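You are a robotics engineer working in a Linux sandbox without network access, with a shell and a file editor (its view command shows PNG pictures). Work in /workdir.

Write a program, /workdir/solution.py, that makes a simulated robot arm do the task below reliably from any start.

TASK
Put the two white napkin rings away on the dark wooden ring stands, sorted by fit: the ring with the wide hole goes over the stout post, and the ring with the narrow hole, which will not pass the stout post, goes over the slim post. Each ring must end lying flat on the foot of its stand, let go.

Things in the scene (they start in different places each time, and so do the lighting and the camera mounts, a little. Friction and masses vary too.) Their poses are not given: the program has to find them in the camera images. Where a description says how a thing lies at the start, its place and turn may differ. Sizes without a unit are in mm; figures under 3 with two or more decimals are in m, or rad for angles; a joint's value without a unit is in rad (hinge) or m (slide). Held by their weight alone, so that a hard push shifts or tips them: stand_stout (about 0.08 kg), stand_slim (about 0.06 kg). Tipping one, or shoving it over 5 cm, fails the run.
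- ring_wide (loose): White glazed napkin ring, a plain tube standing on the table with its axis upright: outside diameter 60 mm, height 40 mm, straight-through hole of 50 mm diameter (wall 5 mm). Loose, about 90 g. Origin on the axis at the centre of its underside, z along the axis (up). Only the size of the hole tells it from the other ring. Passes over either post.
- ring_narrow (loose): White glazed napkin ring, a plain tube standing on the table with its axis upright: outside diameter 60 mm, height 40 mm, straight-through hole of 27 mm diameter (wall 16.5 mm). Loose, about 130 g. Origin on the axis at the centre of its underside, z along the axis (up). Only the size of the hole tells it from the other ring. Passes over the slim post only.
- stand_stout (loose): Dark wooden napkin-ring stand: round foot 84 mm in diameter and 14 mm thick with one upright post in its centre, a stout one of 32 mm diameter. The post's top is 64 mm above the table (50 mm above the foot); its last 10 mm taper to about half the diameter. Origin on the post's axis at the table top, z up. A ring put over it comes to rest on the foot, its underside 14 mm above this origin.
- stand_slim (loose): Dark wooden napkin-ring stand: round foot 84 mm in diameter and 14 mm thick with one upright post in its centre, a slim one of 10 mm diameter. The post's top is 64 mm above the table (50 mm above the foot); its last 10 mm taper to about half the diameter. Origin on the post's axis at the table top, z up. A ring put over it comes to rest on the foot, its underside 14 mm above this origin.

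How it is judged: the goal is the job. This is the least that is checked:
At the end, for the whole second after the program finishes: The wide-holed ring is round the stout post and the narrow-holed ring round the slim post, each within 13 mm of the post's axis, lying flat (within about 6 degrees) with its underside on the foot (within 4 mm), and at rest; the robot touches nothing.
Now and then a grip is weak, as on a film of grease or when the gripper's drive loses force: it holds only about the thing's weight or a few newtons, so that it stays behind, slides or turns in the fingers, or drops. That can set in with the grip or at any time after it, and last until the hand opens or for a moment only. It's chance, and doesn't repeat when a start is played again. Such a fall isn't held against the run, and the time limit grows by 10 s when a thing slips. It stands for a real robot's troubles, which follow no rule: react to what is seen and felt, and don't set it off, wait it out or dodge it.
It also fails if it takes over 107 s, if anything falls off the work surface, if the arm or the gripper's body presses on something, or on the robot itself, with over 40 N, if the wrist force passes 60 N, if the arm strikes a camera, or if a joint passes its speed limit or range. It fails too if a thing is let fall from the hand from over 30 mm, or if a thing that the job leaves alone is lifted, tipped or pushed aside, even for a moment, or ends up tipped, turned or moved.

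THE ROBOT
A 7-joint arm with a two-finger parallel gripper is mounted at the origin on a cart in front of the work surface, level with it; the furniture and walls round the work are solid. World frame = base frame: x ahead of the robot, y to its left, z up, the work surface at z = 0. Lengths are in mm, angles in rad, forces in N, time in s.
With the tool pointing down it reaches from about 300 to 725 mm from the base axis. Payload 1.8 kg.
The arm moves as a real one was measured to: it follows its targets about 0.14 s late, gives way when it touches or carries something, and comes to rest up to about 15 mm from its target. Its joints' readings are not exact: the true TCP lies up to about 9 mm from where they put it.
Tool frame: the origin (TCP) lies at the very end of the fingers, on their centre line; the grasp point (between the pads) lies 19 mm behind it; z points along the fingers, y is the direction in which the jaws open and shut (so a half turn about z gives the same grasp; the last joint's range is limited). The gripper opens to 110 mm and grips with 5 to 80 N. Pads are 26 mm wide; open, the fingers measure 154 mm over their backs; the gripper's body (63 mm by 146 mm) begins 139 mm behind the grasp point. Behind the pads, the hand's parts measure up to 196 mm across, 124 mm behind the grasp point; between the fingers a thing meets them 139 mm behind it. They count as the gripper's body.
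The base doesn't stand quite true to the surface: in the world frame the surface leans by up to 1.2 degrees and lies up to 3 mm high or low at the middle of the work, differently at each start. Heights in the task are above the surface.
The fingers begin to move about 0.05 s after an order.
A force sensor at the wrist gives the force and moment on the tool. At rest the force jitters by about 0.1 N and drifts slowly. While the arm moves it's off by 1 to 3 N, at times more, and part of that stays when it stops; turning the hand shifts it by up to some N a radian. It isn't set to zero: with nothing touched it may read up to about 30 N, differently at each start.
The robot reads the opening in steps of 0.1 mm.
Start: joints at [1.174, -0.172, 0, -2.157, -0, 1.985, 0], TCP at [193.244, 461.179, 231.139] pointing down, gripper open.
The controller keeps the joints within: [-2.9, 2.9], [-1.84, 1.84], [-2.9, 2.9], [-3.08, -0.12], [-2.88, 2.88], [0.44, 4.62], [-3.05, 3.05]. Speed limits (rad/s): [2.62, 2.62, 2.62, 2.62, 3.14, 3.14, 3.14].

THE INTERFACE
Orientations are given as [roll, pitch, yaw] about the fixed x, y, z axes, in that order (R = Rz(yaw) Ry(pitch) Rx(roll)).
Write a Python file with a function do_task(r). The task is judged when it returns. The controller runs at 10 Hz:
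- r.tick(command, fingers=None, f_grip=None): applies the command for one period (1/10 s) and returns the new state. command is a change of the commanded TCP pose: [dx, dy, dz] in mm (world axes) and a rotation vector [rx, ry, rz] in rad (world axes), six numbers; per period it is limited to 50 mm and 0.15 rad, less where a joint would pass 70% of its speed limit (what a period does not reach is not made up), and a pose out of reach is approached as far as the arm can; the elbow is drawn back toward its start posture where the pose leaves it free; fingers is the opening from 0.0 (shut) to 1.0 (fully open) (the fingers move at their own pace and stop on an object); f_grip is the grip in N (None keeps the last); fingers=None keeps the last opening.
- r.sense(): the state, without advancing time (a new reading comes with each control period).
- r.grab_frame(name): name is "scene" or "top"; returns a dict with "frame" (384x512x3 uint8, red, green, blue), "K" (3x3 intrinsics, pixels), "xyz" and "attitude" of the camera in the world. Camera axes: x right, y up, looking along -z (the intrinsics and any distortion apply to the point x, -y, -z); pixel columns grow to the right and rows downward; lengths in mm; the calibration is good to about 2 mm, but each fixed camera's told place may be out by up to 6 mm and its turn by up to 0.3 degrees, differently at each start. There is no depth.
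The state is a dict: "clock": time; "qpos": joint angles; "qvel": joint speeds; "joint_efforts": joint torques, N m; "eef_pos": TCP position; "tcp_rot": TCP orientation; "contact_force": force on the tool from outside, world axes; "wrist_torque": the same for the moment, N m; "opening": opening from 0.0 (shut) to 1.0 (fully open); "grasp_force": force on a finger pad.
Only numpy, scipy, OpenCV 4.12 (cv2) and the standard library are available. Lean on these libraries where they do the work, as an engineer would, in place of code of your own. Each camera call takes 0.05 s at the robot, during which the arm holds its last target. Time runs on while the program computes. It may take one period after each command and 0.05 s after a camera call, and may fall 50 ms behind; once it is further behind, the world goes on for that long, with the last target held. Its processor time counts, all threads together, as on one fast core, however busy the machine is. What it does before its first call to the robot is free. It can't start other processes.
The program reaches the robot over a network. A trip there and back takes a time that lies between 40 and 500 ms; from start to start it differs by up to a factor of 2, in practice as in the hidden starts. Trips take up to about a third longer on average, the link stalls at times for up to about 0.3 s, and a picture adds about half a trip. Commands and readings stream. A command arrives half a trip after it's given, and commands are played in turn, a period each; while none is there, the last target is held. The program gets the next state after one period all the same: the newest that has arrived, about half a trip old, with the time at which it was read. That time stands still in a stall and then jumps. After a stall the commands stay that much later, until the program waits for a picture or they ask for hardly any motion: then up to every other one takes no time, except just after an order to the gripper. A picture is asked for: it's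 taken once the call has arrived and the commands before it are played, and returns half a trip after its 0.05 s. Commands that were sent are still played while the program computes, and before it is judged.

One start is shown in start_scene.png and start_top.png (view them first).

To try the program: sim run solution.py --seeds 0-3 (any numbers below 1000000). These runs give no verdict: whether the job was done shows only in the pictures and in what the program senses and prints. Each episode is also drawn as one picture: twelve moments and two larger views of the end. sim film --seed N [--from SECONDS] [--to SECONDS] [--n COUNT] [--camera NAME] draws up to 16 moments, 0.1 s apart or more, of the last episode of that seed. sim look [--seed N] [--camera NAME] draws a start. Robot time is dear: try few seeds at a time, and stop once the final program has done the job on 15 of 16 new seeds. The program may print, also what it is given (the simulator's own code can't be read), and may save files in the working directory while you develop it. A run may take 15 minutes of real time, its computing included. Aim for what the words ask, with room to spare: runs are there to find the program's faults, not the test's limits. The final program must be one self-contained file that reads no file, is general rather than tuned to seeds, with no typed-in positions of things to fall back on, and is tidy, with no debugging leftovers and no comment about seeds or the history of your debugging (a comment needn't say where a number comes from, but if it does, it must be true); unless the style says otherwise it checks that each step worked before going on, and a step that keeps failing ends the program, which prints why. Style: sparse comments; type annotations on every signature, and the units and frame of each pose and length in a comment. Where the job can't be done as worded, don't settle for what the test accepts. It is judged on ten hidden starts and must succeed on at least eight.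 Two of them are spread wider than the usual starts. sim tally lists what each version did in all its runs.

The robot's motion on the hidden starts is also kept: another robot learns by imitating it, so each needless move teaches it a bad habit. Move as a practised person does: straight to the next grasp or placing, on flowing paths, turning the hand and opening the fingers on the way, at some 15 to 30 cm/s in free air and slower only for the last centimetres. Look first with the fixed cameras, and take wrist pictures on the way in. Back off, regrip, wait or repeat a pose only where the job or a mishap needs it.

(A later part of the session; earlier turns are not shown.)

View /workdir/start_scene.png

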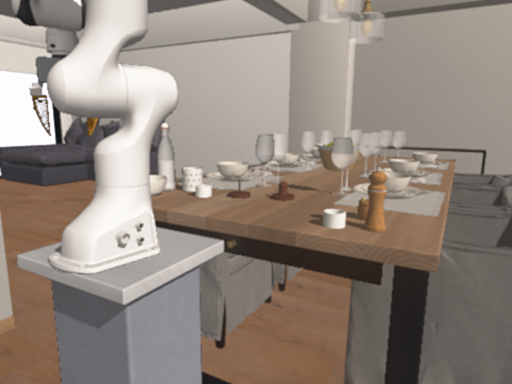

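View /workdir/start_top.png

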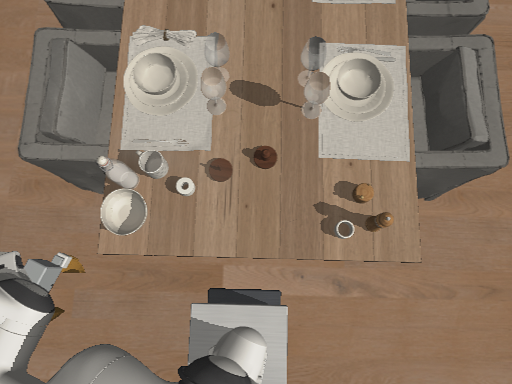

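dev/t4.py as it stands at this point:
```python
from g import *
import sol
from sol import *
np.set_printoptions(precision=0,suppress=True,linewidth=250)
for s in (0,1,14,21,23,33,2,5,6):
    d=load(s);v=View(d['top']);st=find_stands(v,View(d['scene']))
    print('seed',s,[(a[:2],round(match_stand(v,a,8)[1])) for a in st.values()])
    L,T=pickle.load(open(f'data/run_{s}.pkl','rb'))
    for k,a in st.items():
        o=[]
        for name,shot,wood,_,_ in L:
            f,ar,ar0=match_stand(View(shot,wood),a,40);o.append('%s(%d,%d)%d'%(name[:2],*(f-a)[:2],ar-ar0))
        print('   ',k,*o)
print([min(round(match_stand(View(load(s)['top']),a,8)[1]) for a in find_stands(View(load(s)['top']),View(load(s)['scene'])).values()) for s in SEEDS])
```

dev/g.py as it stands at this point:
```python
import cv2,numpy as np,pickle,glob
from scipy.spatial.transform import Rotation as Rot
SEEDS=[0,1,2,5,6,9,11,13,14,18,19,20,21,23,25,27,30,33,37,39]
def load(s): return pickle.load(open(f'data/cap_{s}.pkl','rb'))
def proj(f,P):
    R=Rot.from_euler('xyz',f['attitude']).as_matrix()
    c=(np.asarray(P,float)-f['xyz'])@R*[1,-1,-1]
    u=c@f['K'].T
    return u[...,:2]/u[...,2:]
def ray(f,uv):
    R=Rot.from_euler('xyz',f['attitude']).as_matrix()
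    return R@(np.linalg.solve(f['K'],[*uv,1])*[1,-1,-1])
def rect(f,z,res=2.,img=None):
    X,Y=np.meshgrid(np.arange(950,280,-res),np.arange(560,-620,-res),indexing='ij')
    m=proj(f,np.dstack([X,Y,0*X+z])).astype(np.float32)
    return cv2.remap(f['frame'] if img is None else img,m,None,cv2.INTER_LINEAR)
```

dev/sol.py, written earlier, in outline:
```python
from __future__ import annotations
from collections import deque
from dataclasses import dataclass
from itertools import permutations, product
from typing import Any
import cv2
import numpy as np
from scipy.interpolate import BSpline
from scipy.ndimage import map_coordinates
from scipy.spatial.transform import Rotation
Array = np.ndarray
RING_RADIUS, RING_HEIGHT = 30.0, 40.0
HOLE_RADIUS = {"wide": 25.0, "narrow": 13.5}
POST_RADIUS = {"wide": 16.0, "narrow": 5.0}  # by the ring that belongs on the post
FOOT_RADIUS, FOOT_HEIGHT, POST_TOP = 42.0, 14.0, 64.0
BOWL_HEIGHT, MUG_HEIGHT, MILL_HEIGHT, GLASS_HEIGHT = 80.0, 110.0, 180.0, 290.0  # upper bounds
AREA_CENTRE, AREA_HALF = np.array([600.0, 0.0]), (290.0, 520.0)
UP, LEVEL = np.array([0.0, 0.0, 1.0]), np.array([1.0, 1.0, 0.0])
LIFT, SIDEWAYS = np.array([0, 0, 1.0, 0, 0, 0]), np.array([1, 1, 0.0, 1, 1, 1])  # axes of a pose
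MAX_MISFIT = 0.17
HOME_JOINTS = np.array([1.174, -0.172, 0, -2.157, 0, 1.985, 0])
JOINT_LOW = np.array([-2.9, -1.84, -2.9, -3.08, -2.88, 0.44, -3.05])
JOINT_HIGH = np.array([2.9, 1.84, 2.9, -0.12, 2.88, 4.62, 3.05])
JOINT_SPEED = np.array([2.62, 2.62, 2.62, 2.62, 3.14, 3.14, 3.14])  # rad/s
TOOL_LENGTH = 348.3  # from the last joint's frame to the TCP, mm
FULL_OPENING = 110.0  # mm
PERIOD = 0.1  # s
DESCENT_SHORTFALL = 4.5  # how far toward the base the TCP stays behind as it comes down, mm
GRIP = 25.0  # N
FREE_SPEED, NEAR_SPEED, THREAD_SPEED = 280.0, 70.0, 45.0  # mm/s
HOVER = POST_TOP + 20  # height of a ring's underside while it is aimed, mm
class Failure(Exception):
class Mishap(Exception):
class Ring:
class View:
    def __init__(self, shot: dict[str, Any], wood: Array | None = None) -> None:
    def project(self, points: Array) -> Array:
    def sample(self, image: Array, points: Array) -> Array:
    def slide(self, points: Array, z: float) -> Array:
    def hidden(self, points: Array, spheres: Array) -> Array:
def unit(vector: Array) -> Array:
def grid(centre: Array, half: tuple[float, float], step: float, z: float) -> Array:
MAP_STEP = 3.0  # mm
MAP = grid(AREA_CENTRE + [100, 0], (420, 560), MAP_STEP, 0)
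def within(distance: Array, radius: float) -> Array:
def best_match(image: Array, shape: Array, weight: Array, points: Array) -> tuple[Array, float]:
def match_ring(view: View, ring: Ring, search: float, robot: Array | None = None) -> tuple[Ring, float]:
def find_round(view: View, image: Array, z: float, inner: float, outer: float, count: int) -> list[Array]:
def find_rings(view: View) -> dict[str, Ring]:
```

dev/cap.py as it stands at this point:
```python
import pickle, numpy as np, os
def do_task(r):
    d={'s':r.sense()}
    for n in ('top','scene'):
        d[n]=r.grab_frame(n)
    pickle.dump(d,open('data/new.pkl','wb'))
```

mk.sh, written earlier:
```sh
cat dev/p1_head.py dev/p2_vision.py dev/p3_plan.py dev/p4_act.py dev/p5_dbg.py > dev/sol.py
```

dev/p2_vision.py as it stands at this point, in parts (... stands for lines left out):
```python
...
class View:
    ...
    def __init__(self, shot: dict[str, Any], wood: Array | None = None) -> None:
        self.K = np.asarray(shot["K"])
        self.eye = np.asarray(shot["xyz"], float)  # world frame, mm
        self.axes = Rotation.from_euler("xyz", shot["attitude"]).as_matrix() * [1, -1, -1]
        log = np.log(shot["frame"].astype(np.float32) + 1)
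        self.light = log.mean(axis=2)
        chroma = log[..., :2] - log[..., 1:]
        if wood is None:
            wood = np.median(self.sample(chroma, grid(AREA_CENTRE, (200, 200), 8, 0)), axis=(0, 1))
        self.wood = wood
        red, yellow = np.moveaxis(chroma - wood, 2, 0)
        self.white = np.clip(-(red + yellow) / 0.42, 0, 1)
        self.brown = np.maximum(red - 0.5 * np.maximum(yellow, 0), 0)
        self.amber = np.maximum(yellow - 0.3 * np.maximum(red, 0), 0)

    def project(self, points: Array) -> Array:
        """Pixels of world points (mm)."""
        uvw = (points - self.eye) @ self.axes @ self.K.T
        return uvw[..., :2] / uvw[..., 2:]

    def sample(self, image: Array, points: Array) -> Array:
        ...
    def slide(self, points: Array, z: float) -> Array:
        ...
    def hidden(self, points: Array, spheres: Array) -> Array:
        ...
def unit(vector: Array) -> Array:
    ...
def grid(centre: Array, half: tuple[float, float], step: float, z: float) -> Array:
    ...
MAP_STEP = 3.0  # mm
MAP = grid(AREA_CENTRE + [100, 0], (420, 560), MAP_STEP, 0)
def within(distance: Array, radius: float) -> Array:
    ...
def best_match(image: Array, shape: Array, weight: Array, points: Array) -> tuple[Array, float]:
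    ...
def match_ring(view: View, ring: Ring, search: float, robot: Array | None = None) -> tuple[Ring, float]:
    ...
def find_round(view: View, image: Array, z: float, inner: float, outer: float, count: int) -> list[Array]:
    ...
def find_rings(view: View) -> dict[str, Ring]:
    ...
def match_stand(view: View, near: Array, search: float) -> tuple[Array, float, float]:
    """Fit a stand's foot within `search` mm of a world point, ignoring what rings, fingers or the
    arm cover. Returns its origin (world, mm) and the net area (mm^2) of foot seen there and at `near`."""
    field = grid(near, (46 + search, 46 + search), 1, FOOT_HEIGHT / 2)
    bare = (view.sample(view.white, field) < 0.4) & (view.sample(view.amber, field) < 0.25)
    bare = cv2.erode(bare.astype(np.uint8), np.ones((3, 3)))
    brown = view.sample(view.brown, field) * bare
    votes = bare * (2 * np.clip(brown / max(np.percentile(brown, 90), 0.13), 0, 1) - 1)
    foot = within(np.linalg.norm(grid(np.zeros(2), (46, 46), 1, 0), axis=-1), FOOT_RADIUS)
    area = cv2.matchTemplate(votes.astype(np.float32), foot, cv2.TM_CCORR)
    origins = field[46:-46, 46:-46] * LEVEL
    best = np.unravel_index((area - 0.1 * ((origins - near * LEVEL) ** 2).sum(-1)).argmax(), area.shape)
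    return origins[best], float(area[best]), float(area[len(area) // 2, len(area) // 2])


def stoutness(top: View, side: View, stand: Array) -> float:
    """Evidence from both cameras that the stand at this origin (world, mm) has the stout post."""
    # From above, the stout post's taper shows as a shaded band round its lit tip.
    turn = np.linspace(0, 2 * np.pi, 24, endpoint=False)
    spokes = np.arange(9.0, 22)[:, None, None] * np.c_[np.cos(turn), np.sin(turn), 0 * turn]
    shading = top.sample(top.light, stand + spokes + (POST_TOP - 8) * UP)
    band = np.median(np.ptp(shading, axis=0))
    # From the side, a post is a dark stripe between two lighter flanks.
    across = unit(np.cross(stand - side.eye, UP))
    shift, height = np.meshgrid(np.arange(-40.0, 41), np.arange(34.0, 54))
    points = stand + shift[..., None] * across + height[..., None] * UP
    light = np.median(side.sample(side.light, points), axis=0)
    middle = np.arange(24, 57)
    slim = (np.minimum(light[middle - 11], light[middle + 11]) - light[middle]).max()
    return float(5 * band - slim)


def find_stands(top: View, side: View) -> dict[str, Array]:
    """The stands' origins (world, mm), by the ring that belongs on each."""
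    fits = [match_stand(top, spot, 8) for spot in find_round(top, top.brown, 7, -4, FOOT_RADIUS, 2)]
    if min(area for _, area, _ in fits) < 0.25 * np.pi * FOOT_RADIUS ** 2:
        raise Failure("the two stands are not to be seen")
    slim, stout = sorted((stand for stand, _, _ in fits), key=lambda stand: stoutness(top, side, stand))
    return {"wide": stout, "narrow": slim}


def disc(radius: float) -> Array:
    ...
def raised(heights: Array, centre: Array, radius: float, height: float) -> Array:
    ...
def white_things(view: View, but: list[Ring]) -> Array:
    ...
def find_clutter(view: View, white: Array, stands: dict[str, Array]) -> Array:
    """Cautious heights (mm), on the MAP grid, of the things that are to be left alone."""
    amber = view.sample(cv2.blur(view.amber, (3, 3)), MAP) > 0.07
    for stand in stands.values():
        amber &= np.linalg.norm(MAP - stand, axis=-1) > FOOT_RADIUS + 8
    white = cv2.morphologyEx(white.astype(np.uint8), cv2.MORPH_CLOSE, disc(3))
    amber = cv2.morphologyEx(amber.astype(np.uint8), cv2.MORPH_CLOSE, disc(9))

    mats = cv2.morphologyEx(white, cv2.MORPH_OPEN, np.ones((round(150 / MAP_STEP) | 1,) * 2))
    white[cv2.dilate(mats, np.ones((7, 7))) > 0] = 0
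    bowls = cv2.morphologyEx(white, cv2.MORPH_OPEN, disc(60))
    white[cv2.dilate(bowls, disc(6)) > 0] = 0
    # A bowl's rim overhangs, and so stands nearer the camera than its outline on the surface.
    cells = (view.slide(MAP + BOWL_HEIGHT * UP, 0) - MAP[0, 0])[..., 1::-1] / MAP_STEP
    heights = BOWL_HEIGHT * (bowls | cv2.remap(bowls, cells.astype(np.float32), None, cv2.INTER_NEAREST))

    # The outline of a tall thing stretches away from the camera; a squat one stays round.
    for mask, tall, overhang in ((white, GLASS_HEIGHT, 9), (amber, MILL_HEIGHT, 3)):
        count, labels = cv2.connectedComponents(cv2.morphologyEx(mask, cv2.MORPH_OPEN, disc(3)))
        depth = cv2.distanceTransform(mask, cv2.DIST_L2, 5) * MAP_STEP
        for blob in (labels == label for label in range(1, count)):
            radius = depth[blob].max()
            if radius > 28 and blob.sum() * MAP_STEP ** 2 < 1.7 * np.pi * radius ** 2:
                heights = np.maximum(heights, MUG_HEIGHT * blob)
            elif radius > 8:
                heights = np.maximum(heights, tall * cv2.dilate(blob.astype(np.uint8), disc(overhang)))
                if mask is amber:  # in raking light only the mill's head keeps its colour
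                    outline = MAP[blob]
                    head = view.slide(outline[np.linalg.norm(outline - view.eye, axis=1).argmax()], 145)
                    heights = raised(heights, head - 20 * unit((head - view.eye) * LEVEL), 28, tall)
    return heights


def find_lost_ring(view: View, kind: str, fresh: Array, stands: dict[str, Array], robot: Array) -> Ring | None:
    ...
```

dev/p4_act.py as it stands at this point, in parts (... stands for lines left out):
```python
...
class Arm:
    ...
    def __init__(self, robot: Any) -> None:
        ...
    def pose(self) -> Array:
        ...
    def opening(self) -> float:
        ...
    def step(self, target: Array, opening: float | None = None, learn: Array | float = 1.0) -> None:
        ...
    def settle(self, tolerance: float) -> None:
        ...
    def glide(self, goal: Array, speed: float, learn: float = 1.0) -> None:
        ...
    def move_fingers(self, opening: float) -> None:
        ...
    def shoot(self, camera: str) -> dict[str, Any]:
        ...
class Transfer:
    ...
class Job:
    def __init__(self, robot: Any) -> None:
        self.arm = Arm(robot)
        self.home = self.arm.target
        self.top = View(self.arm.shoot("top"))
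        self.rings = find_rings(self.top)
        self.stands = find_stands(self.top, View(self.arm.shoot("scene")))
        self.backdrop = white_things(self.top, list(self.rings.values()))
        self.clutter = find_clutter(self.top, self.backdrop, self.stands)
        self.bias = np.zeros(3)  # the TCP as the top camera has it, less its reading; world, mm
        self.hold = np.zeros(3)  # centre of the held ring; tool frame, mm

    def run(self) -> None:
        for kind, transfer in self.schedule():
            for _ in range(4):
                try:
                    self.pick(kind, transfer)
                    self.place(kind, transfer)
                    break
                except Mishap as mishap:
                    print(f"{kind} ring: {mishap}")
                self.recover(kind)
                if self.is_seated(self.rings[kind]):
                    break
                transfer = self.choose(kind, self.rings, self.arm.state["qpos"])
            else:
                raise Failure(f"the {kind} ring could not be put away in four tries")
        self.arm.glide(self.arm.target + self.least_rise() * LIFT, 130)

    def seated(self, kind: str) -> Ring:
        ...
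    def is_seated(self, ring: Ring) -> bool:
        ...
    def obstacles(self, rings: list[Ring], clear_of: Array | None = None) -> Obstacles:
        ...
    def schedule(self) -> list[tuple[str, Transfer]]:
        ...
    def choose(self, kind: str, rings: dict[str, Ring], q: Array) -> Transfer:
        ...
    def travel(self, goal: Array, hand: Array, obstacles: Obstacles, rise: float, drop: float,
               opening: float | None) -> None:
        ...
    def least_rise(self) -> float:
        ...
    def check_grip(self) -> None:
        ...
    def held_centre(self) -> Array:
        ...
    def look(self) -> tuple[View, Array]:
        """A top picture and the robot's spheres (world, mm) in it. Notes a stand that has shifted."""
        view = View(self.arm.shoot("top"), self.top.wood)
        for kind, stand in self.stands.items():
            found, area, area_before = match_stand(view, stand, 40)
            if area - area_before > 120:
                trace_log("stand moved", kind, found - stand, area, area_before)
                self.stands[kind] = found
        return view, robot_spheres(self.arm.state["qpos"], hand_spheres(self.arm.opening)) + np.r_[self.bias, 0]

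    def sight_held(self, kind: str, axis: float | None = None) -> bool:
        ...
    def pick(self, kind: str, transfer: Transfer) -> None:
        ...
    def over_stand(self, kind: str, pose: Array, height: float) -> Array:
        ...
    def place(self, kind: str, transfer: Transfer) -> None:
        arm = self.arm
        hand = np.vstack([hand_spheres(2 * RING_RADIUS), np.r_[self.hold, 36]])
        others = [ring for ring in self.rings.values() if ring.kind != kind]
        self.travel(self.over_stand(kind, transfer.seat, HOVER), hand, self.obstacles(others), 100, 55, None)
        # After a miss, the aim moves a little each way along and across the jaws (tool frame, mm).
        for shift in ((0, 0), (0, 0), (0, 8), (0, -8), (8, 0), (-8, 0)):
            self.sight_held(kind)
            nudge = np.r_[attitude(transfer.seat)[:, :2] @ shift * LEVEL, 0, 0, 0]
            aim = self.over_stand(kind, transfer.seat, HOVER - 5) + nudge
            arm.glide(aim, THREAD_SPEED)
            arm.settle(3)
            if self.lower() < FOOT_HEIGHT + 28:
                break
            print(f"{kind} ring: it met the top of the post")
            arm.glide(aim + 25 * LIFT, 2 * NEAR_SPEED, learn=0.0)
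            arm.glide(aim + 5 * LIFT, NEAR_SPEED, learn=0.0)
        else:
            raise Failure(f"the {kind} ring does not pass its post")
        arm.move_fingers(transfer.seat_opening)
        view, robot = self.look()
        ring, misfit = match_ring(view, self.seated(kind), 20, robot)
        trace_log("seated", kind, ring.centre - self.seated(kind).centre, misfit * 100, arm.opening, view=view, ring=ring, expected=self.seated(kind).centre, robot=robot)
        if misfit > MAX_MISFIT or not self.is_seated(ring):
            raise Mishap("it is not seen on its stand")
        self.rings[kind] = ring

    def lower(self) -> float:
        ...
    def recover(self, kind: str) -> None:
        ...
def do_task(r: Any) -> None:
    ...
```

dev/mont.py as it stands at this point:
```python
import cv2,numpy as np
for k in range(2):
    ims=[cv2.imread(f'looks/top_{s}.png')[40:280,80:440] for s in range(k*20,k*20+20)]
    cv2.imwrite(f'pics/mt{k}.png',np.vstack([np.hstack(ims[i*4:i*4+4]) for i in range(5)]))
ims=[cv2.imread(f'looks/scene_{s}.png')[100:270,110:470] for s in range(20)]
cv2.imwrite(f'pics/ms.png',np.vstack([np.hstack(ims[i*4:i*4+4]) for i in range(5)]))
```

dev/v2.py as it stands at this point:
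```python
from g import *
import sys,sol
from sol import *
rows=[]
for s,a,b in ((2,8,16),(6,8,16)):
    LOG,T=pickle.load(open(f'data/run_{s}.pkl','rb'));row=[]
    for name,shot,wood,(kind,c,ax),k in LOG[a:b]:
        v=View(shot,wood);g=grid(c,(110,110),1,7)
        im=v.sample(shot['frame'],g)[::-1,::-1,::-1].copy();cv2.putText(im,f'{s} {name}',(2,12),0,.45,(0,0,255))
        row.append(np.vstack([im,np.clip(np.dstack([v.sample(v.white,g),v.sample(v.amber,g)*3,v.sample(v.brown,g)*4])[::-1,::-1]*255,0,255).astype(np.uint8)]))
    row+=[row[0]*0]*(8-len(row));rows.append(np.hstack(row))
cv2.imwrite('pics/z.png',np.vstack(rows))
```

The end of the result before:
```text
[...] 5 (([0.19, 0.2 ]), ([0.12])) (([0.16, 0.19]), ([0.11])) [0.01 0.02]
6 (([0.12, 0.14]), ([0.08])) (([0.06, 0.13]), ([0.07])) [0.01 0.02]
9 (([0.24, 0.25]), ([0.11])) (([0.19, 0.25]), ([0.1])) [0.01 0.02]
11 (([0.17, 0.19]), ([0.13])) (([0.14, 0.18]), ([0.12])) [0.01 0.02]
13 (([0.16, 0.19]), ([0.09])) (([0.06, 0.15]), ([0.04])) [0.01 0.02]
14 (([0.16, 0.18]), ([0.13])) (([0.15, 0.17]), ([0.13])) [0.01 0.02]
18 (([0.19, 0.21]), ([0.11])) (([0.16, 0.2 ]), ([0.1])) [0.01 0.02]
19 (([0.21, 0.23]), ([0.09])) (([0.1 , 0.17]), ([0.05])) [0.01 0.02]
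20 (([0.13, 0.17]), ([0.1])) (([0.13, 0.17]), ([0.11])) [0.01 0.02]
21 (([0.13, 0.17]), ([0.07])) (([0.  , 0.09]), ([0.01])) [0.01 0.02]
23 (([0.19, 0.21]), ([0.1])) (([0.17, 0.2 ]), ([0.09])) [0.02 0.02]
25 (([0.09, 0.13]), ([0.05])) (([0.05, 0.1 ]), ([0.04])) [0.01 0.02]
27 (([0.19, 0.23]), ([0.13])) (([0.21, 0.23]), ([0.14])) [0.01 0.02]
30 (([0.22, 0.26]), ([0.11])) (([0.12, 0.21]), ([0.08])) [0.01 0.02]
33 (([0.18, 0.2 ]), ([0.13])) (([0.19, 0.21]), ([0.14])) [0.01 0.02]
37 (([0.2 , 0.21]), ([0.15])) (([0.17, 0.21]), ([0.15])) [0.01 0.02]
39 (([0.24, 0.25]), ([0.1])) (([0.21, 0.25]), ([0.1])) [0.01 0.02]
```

```bash
cd /workdir; python3 - <<'E'
s=open('dev/p2_vision.py').read()
s=s.replace("self.brown = np.maximum(red - 0.5 * np.maximum(yellow, 0), 0)","self.brown = np.clip(red - 2 * np.maximum(yellow - red, 0), 0, 0.14)")
s=s.replace("max(np.percentile(brown, 90), 0.13)","max(np.percentile(brown, 85), 0.08)")
s=s.replace("axis=-1), FOOT_RADIUS)\n    area","axis=-1), FOOT_RADIUS + 0.5)\n    area")
s=s.replace("< 0.25 * np.pi * FOOT","< 0.1 * np.pi * FOOT")
open('dev/p2_vision.py','w').write(s)
s=open('dev/p4_act.py').read()
s=s.replace('''        for kind, stand in self.stands.items():
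            found, area, area_before = match_stand(view, stand, 40)
            if area - area_before > 120:''','''        for kind, stand in self.stands.items() if self.knocked else ():
            found, area, area_before = match_stand(view, stand, 40)
            if area > max(area_before, 0) + 250:''')
s=s.replace("Notes a stand that has shifted.","After a mishap the stands\n        are fitted anew, as it may have shifted them.")
s=s.replace("tool frame, mm\n\n    def run","tool frame, mm\n        self.knocked = False\n\n    def run")
s=s.replace('''                    print(f"{kind} ring: {mishap}")
''','''                    print(f"{kind} ring: {mishap}")
                self.knocked = True
''').replace('''met the top of the post")
''','''met the top of the post")
            self.knocked = True
''')
open('dev/p4_act.py','w').write(s)
E
sh dev/mk.sh; python3 dev/t4.py
for s in $(seq 40 199); do f=$(sim look --seed $s --camera top | awk '{print $2}'); mv $f looks/top_$s.png; done
cat > dev/cal.py <<'E'
from g import *
ref=load(9)['top'];sift=cv2.SIFT_create(contrastThreshold=0.008)
def feat(im):
    gr=cv2.resize(cv2.cvtColor(im,cv2.COLOR_RGB2GRAY),None,fx=2,fy=2);gr=cv2.createCLAHE(3,(6,6)).apply(gr);k,d=sift.detectAndCompute(gr,None);return (np.array([p.pt for p in k])+.5)/2-.5,d
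k0,d0=feat(ref['frame']);P=np.array([ref['xyz']-(r:=ray(ref,u))*ref['xyz'][2]/r[2] for u in k0])
ok=(P[:,0]>280)&(P[:,1]<505)&(P[:,1]>-560);P=P[ok];d0=d0[ok];out={}
for s in range(200):
    im=cv2.imread(f'looks/top_{s}.png')[...,::-1].copy();k,d=feat(im)
    m=[a for a,b in cv2.BFMatcher().knnMatch(d0,d,2) if a.distance<.8*b.distance]
    R0=(Rot.from_euler('xyz',ref['attitude']).as_matrix()*[1,-1,-1]).T
    from scipy.optimize import least_squares
    A=P[[a.queryIdx for a in m]];B=k[[a.trainIdx for a in m]]
    H,inl=cv2.findHomography(A[:,:2],B,cv2.RANSAC,2.5);inl=inl.ravel()>0
    x0=np.r_[275,-45,1335,.19,0,-1.57]
    f=lambda x:np.r_[(proj({'K':ref['K'],'xyz':x[:3],'attitude':x[3:]},A[inl])-B[inl]).ravel(),(x[:3]-x0[:3])/15]
    x=least_squares(f,x0,x_scale=[1,1,1,1e-3,1e-3,1e-3]).x
    out[s]={'frame':im,'K':ref['K'],'xyz':x[:3],'attitude':x[3:]}
    if s in SEEDS[:6] or inl.sum()<15: print(s,inl.sum(),x.round(2))
pickle.dump(out,open('data/looks.pkl','wb'))
E
python3 dev/cal.py
cat > dev/t6.py <<'E'
from g import *
import sol,time,sys
from sol import *
LK=pickle.load(open('data/looks.pkl','rb'));d0=load(0);sc=dict(d0['scene']);sc['frame']=sc['frame']*0
class Fake:
    def __init__(s,f): s.f=f
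    def sense(s): return d0['s']
    def grab_frame(s,n): return s.f if n=='top' else sc
R=[];ims={}
for s,f in LK.items():
    L=[];sol.trace_log=lambda *a:L.append(a)
    try:
        j=Job(Fake(f));v=j.top;sv=View(sc)
        mis=max(match_ring(v,r,3)[1] for r in j.rings.values());area=min(match_stand(v,a,4)[1] for a in j.stands.values())
        marg=stoutness(v,sv,j.stands['wide'])-stoutness(v,sv,j.stands['narrow'])
        im=v.sample(f['frame'],MAP)[...,::-1].copy();H=j.clutter
        for h,c in ((80,(255,0,0)),(110,(0,255,0)),(180,(0,255,255)),(290,(0,0,255))):
            cv2.drawContours(im,cv2.findContours((H==h).astype(np.uint8),cv2.RETR_LIST,cv2.CHAIN_APPROX_NONE)[0],-1,c,1)
        px=lambda p:tuple(((p[:2]-MAP[0,0,:2])/3).round().astype(int)[::-1].tolist())
        for k,c in (('wide',(255,0,255)),('narrow',(255,255,0))):
            cv2.circle(im,px(j.stands[k]),16,c,1);cv2.circle(im,px(v.slide(j.rings[k].centre,0)),13,c,1)
        plan=j.schedule();cur=j.arm.target;q=j.arm.state['qpos'];cl=[];cost=[];zm=[];n=0;t=time.process_time()
        for k,tr in plan:
            a=[a for a in L if a[-1]==tr.cost][0];cl+=[a[4],a[5]];cost.append(a[7])
            for p in (tr.grasp,tr.seat):
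                hs=placed(hand_spheres(92),attitude(p),p[:3]);cv2.line(im,px(hs[0]),px(hs[2]),(255,255,255),1);cv2.line(im,px(p),px(hs[-6]),(0,0,0),1)
            p=plan_path(cur,tr.grasp,q,hand_spheres(tr.grasp_opening),j.obstacles(list(j.rings.values())),max(110-cur[2],0),80)
            q=trace(p,q)[-1];j.hold=attitude(tr.grasp).T@(j.rings[k].centre-tr.grasp[:3])
            p2=plan_path(tr.grasp,j.over_stand(k,tr.seat,HOVER),q,np.vstack([hand_spheres(60),np.r_[j.hold,36]]),j.obstacles([r for r in j.rings.values() if r.kind!=k]),100,55)
            q=trace(p2,q)[-1];cur=tr.seat;j.rings[k]=j.seated(k);zm+=[p2[:,2].max()];n+=len(p)+len(p2)
        R.append((s,mis,area,marg,min(cl),max(cost),max(zm),n,time.process_time()-t))
        im=im[::-1,::-1][60:].copy();cv2.putText(im,str(s),(150,15),0,.5,(0,0,255));ims[s]=im
    except Failure as e: print(s,e)
R=np.array(R);pickle.dump(ims,open('data/ims.pkl','wb'));sel=[]
for c,name,sg in ((1,'misfit',-1),(2,'area',1),(3,'margin',1),(4,'clear',1),(5,'seatcost',-1),(6,'zmax',-1),(7,'ticks',-1),(8,'cpu',-1)):
    o=R[np.argsort(sg*R[:,c])[:7]];print(name,'median %.2f'%np.median(R[:,c]),[(int(r[0]),round(float(r[c]),2)) for r in o])
    if c<6: sel+=[int(r[0]) for r in o[:5]]
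cv2.imwrite('pics/z.png',np.vstack([np.hstack([ims[s] for s in sel[i*5:i*5+5]]) for i in range(5)]))
E
OMP_NUM_THREADS=1 python3 dev/t6.py
```

View /workdir/pics/z.png

```text
seed 0 [(array([616., 106.]), 4938), (array([708., -45.]), 5065)]
    wide si(0,0)0 si(-1,1)19 se(-2,1)33 si(0,-1)6 si(-1,0)12 se(-1,1)18
    narrow si(0,0)0 si(0,0)0 se(0,0)0 si(0,0)0 si(-2,0)31 se(0,-1)10
seed 1 [(array([ 668., -133.]), 4845), (array([677.,  -1.]), 4806)]
    wide si(0,0)0 si(0,0)0 se(0,0)0 si(1,0)10 si(0,0)0 se(0,0)0
    narrow si(1,0)0 si(1,0)1 se(0,0)0 si(0,0)0 si(0,0)0 se(0,0)0
seed 14 [(array([543., 187.]), 4883), (array([ 565., -265.]), 4992)]
    wide si(-1,-1)4 si(0,0)0 se(0,0)0 si(0,0)0 si(1,2)29 se(0,0)0
    narrow si(0,0)0 si(-1,0)6 se(0,-1)0 si(-1,0)11 si(-1,0)16 se(-1,0)9
seed 21 [(array([695.,  47.]), 2339), (array([ 576., -213.]), 4805)]
    wide si(0,0)0 lo(0,0)0 si(0,0)0 si(0,0)0 se(-1,0)7 si(0,-1)13 si(1,-1)10 se(0,-1)10
    narrow si(0,0)0 lo(0,0)0 si(0,0)0 si(0,0)0 se(0,0)0 si(0,0)0 si(-1,2)4 se(0,-1)4
seed 23 [(array([ 683., -129.]), 5187), (array([556., -20.]), 5134)]
    wide si(0,0)0 si(0,-1)7 se(-1,0)12 si(0,0)0 si(-1,1)36 se(-1,1)39
    narrow si(0,0)0 si(0,0)0 se(0,0)0 si(2,1)9 si(-1,0)6 se(1,0)4
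seed 33 [(array([523., -55.]), 5119), (array([ 657., -156.]), 5102)]
    wide si(0,0)0 si(0,0)0 se(0,0)0 si(0,-1)0 si(0,0)0 se(0,0)0
    narrow si(0,0)0 si(0,-1)17 se(0,-2)31 si(0,0)0 si(-1,-1)14 se(0,-1)13
seed 2 [(array([ 632., -147.]), 5101), (array([617.,  88.]), 5080)]
    wide si(0,0)0 lo(1,0)2 lo(0,0)0 lo(0,0)0 si(0,0)0 si(0,1)11 se(-1,1)15 si(-1,1)14 lo(0,1)19 lo(0,1)19 si(-1,1)9 lo(-1,1)3 si(-1,1)12 lo(0,1)3 si(-1,1)5 lo(-1,1)12 lo(-1,1)6
    narrow si(1,1)1 lo(0,-1)6 lo(0,0)0 lo(0,0)0 si(1,-2)17 si(4,3)62 se(4,4)255 si(0,0)0 lo(17,10)1581 lo(17,9)1567 si(17,8)1387 lo(17,8)1377 si(16,9)1258 lo(16,9)1235 si(13,12)1222 lo(13,12)1238 lo(12,12)1212
seed 5 [(array([599.,  17.]), 4852), (array([534., -84.]), 4865)]
    wide si(0,0)0 lo(3,2)7 lo(0,2)3 lo(0,0)0 lo(0,0)0 si(0,0)0 si(0,-1)6 se(1,0)0 si(0,0)0 lo(9,6)1324 lo(9,6)1280 si(9,6)1434 si(9,6)474 se(8,5)413
    narrow si(0,0)0 lo(0,0)0 lo(0,0)0 lo(0,0)0 lo(0,0)0 si(0,0)0 si(0,0)0 se(0,0)0 si(0,0)0 lo(0,-2)61 lo(0,-2)67 si(0,-2)57 si(0,-2)75 se(0,-2)82
seed 6 [(array([ 556., -214.]), 3805), (array([581.,  34.]), 4337)]
    wide si(0,0)0 lo(0,-1)35 lo(0,-1)18 lo(0,0)0 lo(0,0)0 si(0,0)0 si(0,-1)11 se(-2,-1)57 si(0,0)0 lo(-1,0)18 lo(-1,0)13 si(-1,0)11 si(-1,0)17 si(-1,0)14 si(-1,0)16 se(-1,0)22 lo(-1,0)17 lo(-1,0)17 si(-1,0)15 si(-1,0)17 si(-1,0)19 si(-1,0)19 si(-1,0)13 si(-1,0)14 si(-1,0)18
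    narrow si(0,0)0 lo(2,1)50 lo(2,1)52 lo(0,0)0 lo(0,0)0 si(3,2)77 si(1,1)26 se(-1,-5)55 si(0,0)0 lo(5,14)1589 lo(5,14)1599 si(0,17)277 si(7,14)1212 si(7,17)1339 si(8,15)1272 se(7,11)900 lo(7,11)926 lo(7,11)924 si(12,10)1184 si(15,8)1158 si(14,9)1175 si(18,9)1359 si(17,8)1421 si(6,14)1088 si(17,8)1324
[4938, 4806, 5080, 4852, 3805, 5005, 4898, 4153, 4883, 4962, 4435, 4774, 2339, 5134, 2408, 5070, 4857, 5102, 4998, 5076]
0 941 [ 2.99510e+02 -2.60500e+01  1.32688e+03  1.80000e-01 -1.00000e-02
 -1.57000e+00]
1 952 [ 3.06560e+02 -3.86200e+01  1.32658e+03  1.60000e-01 -1.00000e-02
 -1.59000e+00]
2 890 [ 2.88260e+02 -4.24700e+01  1.35029e+03  1.70000e-01 -0.00000e+00
 -1.60000e+00]
5 1073 [ 2.8009e+02 -3.8070e+01  1.3556e+03  1.9000e-01 -0.0000e+00 -1.6100e+00]
6 1048 [ 2.90550e+02 -5.63800e+01  1.34992e+03  1.70000e-01 -0.00000e+00
 -1.55000e+00]
9 3750 [ 2.72400e+02 -4.55100e+01  1.34875e+03  1.90000e-01 -1.00000e-02
 -1.49000e+00]
41 the two stands are not to be seen
misfit median 0.03 [(78, 0.09), (177, 0.08), (23, 0.06), (79, 0.06), (157, 0.06), (111, 0.06), (35, 0.06)]
area median 4880.97 [(21, 2091.61), (25, 2264.31), (34, 2437.3), (146, 2530.71), (116, 2609.37), (35, 2663.78), (100, 2763.61)]
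margin median 1.07 [(151, 0.08), (106, 0.19), (79, 0.24), (86, 0.26), (90, 0.28), (97, 0.29), (116, 0.29)]
clear median 31.03 [(183, 16.22), (193, 18.87), (77, 19.64), (153, 19.73), (55, 20.07), (97, 20.16), (29, 20.38)]
seatcost median 0.43 [(77, 1.6), (105, 1.44), (29, 0.81), (13, 0.78), (193, 0.75), (27, 0.73), (71, 0.67)]
zmax median 149.90 [(33, 195.36), (23, 193.63), (158, 193.52), (15, 154.45), (132, 154.45), (94, 154.44), (16, 150.61)]
ticks median 98.00 [(111, 137.0), (82, 123.0), (55, 122.0), (119, 118.0), (158, 118.0), (15, 115.0), (16, 113.0)]
cpu median 0.15 [(117, 0.17), (77, 0.17), (186, 0.16), (7, 0.16), (111, 0.16), (11, 0.16), (15, 0.16)]
```

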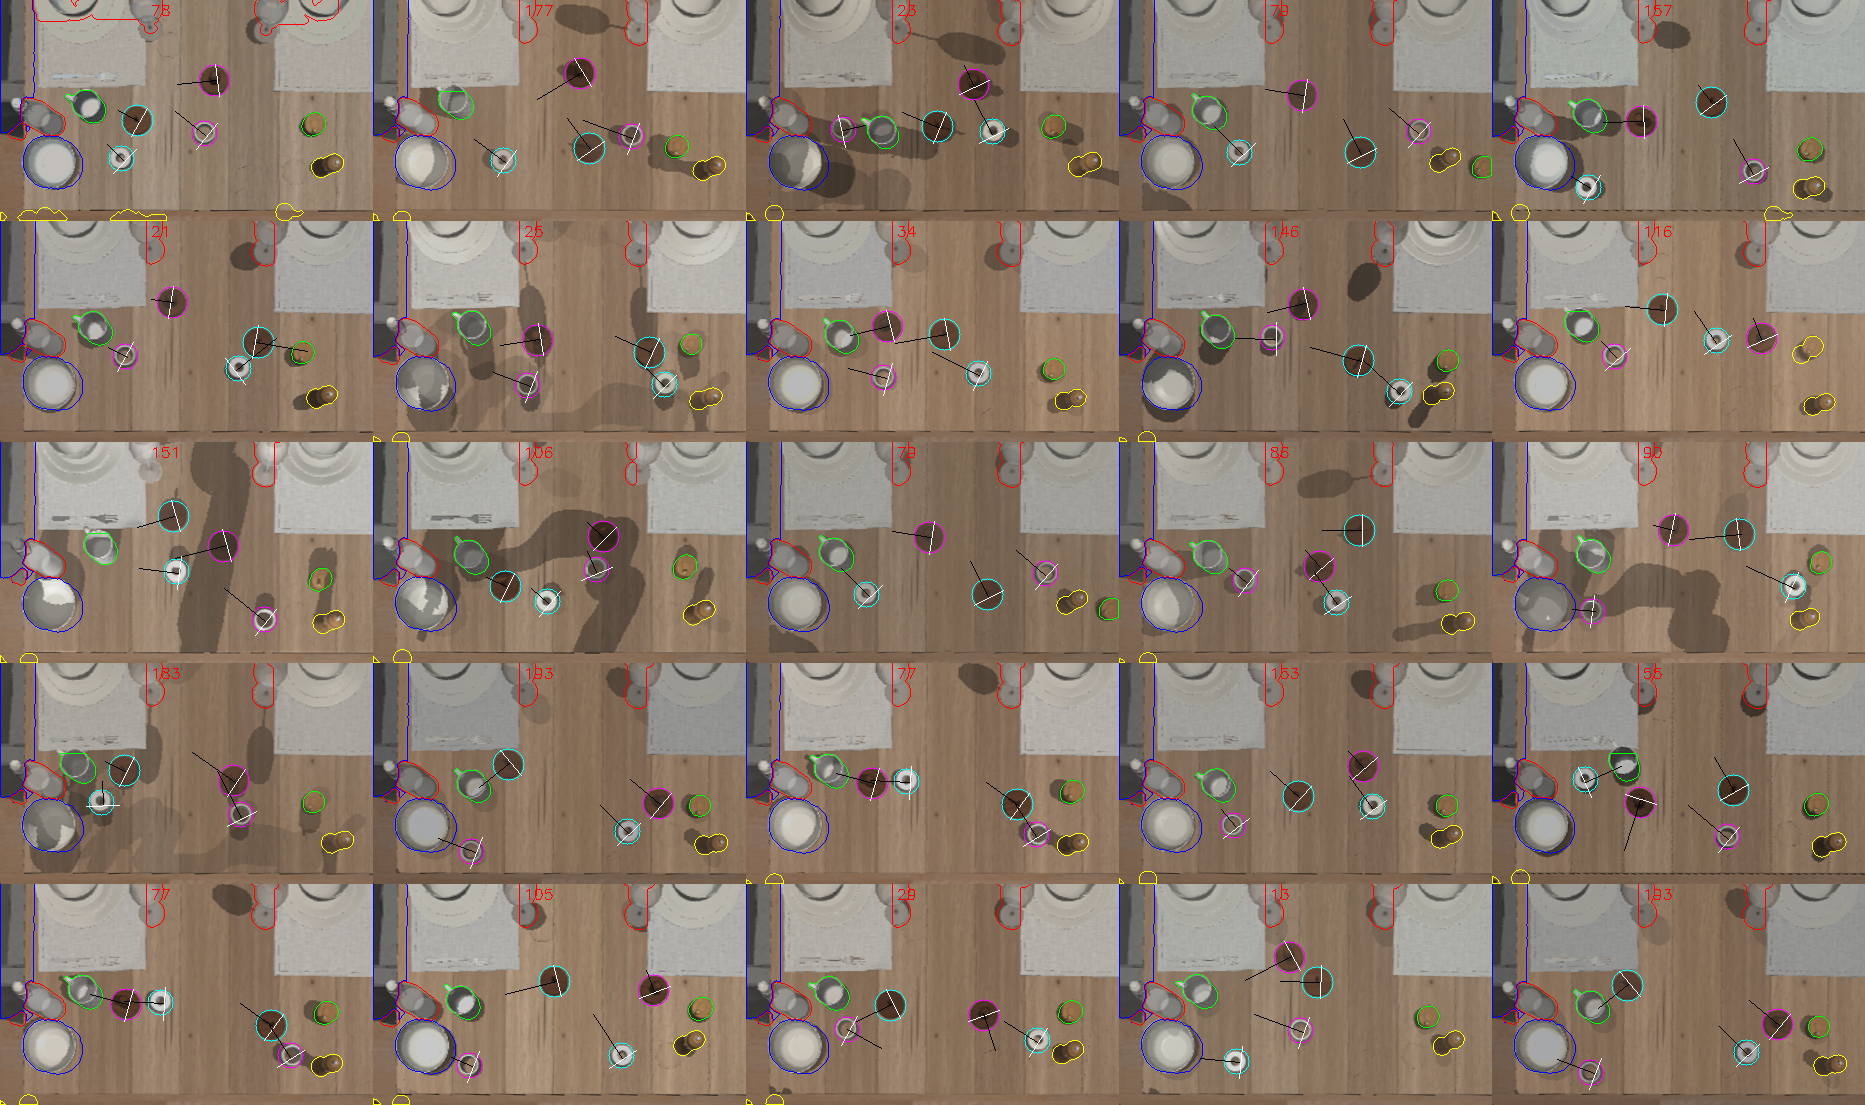

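```bash
cd /workdir; for s in 41 78 151 106 79 86 90 116; do sim run dev/cap.py --seeds $s | head -1; mv data/new.pkl data/cap_$s.pkl; done
cat > dev/t7.py <<'E'
from g import *
from sol import *
np.set_printoptions(precision=0,suppress=True,linewidth=250)
o=[]
for s in (41,78,151,106,79,86,90,116):
    d=load(s);v=View(d['top']);sc=View(d['scene']);z=View(d['scene']);z.light*=0
    F=[match_stand(v,p,8) for p in find_round(v,v.brown,7,-4,42,2)]
    print(s,[(a[:2],round(b),round(stoutness(v,z,a),2),round(stoutness(v,sc,a)-stoutness(v,z,a),2)) for a,b,_ in F])
    g=grid([600,-30],(170,330),1.6,7);im=v.sample(d['top']['frame'],g)[::-1,::-1,::-1]
    b=np.dstack([v.sample(v.brown,g)[::-1,::-1]*1800]*3).astype(np.uint8)
    o.append(np.hstack([np.clip(im*1.4,0,255).astype(np.uint8),b]))
cv2.imwrite('pics/z.png',np.vstack([np.hstack(o[i*2:i*2+2]) for i in range(4)]))
E
python3 dev/t7.py
```

View /workdir/pics/z.png

```text
seed 41: ran (2.03 s)
seed 78: ran (2.09 s)
seed 151: ran (2.27 s)
seed 106: ran (2.65 s)
seed 79: ran (2.05 s)
seed 86: ran (2.32 s)
seed 90: ran (2.09 s)
seed 116: ran (2.54 s)
41 [(array([ 691., -100.]), 3305, 0.67, -0.14), (array([679.,  53.]), -138, 0.16, -1.05)]
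78 [(array([580., 147.]), 5009, 0.26, -0.73), (array([700., -86.]), 5014, 1.67, -0.16)]
151 [(array([708.,  43.]), 3938, 0.25, -0.64), (array([ 620., -111.]), 4047, 0.34, -0.05)]
106 [(array([499., 157.]), 5149, 1.29, -0.77), (array([ 648., -138.]), 5042, 1.19, -0.22)]
79 [(array([ 471., -164.]), 4246, 0.18, -0.95), (array([644.,  12.]), 2871, 0.43, -0.11)]
86 [(array([ 665., -164.]), 4609, 0.28, -0.3), (array([555., -44.]), 4053, 0.53, -0.14)]
90 [(array([ 663., -188.]), 4273, 0.27, -0.7), (array([675.,   9.]), 3526, 0.53, -0.08)]
116 [(array([667.,  49.]), 4543, 0.27, -0.65), (array([ 580., -247.]), 2825, 0.53, -0.16)]
```

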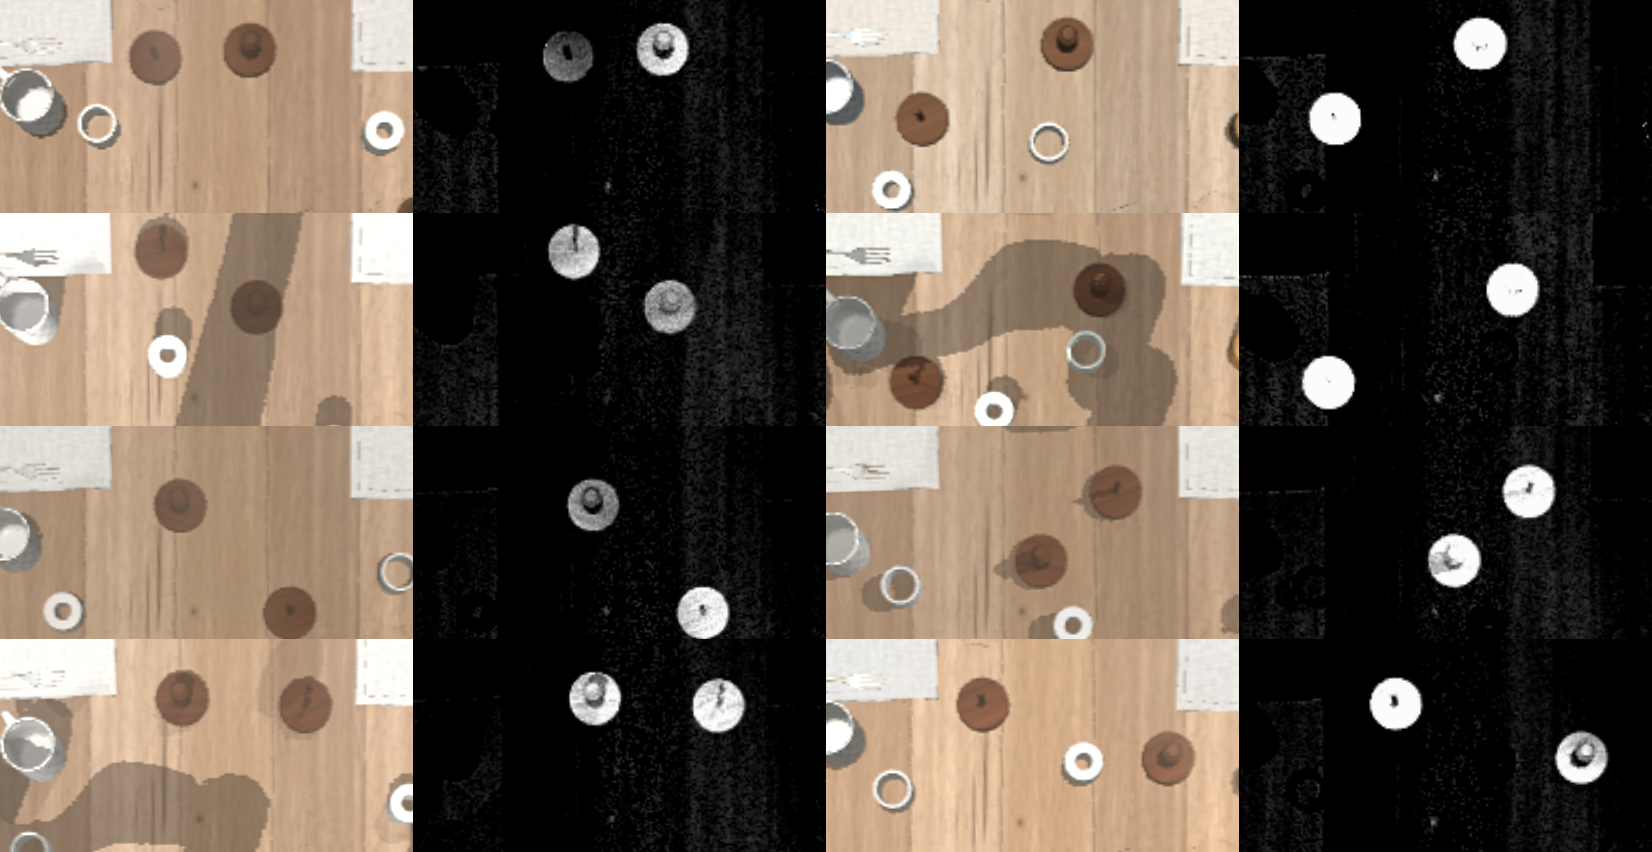

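```bash
cd /workdir; python3 - <<'E'
s=open('dev/p2_vision.py').read()
a=s.index("        self.light = log.mean");b=s.index("    def project")
s=s[:a]+'''        self.light = log.mean(axis=2)
        colour = np.dstack([log[..., :2] - log[..., 1:], self.light])
        if wood is None:
            wood = np.median(self.sample(colour, grid(AREA_CENTRE, (200, 200), 8, 0)), axis=(0, 1))
        self.wood = wood
        red, yellow, lighter = np.moveaxis(colour - wood, 2, 0)
        self.white = np.clip(-(red + yellow) / 0.42, 0, 1)
        self.amber = np.maximum(yellow - 0.3 * np.maximum(red, 0), 0)
        # Glare can take the red out of a stand, but leaves it darker than the table.
        dark = np.clip((-lighter - 0.12) / 0.2, 0, 1) * (self.white < 0.4)
        self.brown = np.clip(red - 2 * np.maximum(yellow - np.maximum(red, 0), 0) + 0.04 * dark, 0, 0.16)

'''+s[b:]
s=s.replace("band = np.median(np.ptp(shading, axis=0))","band = min(np.percentile(np.ptp(shading, axis=0), 35), 0.15)")
s=s.replace("np.arange(-40.0, 41)","np.arange(-45.0, 46)").replace("middle = np.arange(24, 57)","middle = np.arange(29, 62)")
s=s.replace('''    return float(5 * band - slim)''','''    stout = (np.minimum(light[middle - 23], light[middle + 23])
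             - np.max([light[middle + offset] for offset in (-10, 0, 10)], axis=0)).max()
    return float(7 * band + np.clip(stout, 0, 0.7) - np.clip(slim, 0, 0.7))''')
s=s.replace('''    white[cv2.dilate(mats, np.ones((7, 7))) > 0] = 0
''','''    mats = cv2.dilate(mats, np.ones((7, 7)))
    white[mats > 0] = 0
''')
s=s.replace('''
    # The outline of a tall''','''    # White on white cannot be made out: the far part of a mat is taken to be laid with glasses.
    laid = mats & np.roll(mats, round(170 / MAP_STEP), axis=0) & (MAP[..., 0] > AREA_CENTRE[0])
    heights = np.maximum(heights, GLASS_HEIGHT * cv2.dilate(laid.astype(np.uint8), disc(36)))

    # The outline of a tall''')
s=s.replace('''                heights = np.maximum(heights, MUG_HEIGHT * blob)
''','''                over_mat = mats & cv2.dilate(blob.astype(np.uint8), disc(24))
                heights = np.maximum(heights, MUG_HEIGHT * (blob | over_mat))
''')
open('dev/p2_vision.py','w').write(s)
E
sh dev/mk.sh; sed -i 's/for s in (41,78,151,106,79,86,90,116):/for s in [41,78,151,106,79,86,90,116]+SEEDS:/' dev/t7.py; python3 dev/t7.py; OMP_NUM_THREADS=1 python3 dev/t6.py
```

View /workdir/pics/z.png

```text
41 [(array([ 691., -100.]), 3882, 0.83, 0.56), (array([679.,  52.]), 3574, 0.14, -0.7)]
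78 [(array([580., 147.]), 5114, 0.3, -0.69), (array([700., -86.]), 5155, 1.05, 0.54)]
151 [(array([708.,  42.]), 4332, 0.25, -0.64), (array([ 620., -110.]), 4534, 0.41, 0.16)]
106 [(array([499., 157.]), 5264, 0.7, -0.54), (array([ 647., -138.]), 5253, 1.05, 0.46)]
79 [(array([ 471., -164.]), 4766, 0.14, -0.7), (array([643.,  12.]), 3877, 0.57, 0.58)]
86 [(array([555., -44.]), 4715, 0.64, 0.39), (array([ 665., -163.]), 5045, 0.23, -0.28)]
90 [(array([ 663., -188.]), 4852, 0.32, -0.7), (array([675.,   9.]), 4118, 0.67, 0.62)]
116 [(array([666.,  49.]), 4807, 0.32, -0.64), (array([ 580., -247.]), 3621, 0.68, 0.54)]
0 [(array([616., 106.]), 5100, 1.05, 0.4), (array([708., -45.]), 5205, 0.19, -0.68)]
1 [(array([677.,  -1.]), 4992, 0.35, -0.68), (array([ 668., -133.]), 5088, 1.05, 0.54)]
2 [(array([617.,  87.]), 5192, 0.25, -0.7), (array([ 632., -147.]), 5272, 1.05, 0.56)]
5 [(array([534., -84.]), 5023, 0.33, -0.7), (array([599.,  17.]), 5032, 1.05, 0.39)]
6 [(array([581.,  34.]), 4768, 0.24, -0.7), (array([ 555., -214.]), 4501, 1.05, 0.64)]
9 [(array([593., 105.]), 5082, 0.25, -0.7), (array([ 679., -136.]), 5260, 1.05, 0.55)]
11 [(array([ 541., -326.]), 5088, 1.05, 0.51), (array([605., -25.]), 5126, 0.46, -0.67)]
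13 [(array([644., -36.]), 5075, 0.37, -0.7), (array([720.,  48.]), 4613, 1.05, 0.24)]
14 [(array([543., 187.]), 5071, 1.05, 0.62), (array([ 565., -265.]), 5182, 0.42, -0.61)]
18 [(array([565., 152.]), 5101, 0.48, -0.66), (array([ 690., -113.]), 5217, 1.05, 0.61)]
19 [(array([ 563., -130.]), 5169, 0.29, -0.69), (array([580.,  42.]), 4803, 1.05, 0.39)]
20 [(array([565., 186.]), 5100, 1.05, 0.32), (array([ 614., -194.]), 5189, 0.22, -0.7)]
21 [(array([ 576., -213.]), 5073, 0.17, -0.69), (array([695.,  47.]), 3116, 0.71, 0.08)]
23 [(array([556., -20.]), 5268, 0.37, -0.7), (array([ 683., -129.]), 5330, 1.05, 0.62)]
25 [(array([ 536., -273.]), 4552, 0.17, -0.7), (array([570.,  62.]), 3282, 1.04, 0.41)]
27 [(array([541., 183.]), 5258, 1.05, 0.48), (array([ 580., -295.]), 5198, 0.4, -0.32)]
30 [(array([578., -31.]), 5128, 1.02, 0.35), (array([ 549., -282.]), 5285, 0.31, -0.7)]
33 [(array([523., -54.]), 5258, 1.05, 0.52), (array([ 657., -156.]), 5246, 0.35, -0.64)]
37 [(array([478., 198.]), 5121, 1.05, 0.38), (array([563., -89.]), 5135, 0.32, -0.51)]
39 [(array([592.,  32.]), 5205, 0.27, -0.7), (array([ 605., -137.]), 5242, 1.05, 0.64)]
misfit median 0.03 [(78, 0.09), (177, 0.08), (23, 0.06), (79, 0.06), (157, 0.06), (111, 0.06), (35, 0.06)]
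area median 5028.39 [(21, 2961.77), (34, 3039.3), (25, 3195.96), (35, 3306.02), (41, 3317.79), (146, 3439.92), (116, 3573.14)]
margin median 0.71 [(151, 0.15), (183, 0.26), (86, 0.33), (79, 0.36), (199, 0.37), (97, 0.38), (83, 0.4)]
clear median 31.06 [(183, 16.22), (193, 18.87), (77, 19.64), (153, 19.73), (97, 20.16), (29, 20.38), (109, 20.41)]
seatcost median 0.43 [(55, 1.93), (77, 1.6), (29, 0.81), (13, 0.78), (193, 0.75), (97, 0.67), (71, 0.67)]
zmax median 149.01 [(33, 195.36), (23, 193.63), (158, 193.52), (15, 154.45), (132, 154.45), (94, 154.44), (16, 150.61)]
ticks median 98.00 [(111, 138.0), (82, 123.0), (55, 122.0), (105, 122.0), (119, 118.0), (158, 118.0), (15, 115.0)]
cpu median 0.15 [(188, 0.18), (55, 0.18), (78, 0.18), (15, 0.17), (155, 0.17), (124, 0.17), (107, 0.17)]
```

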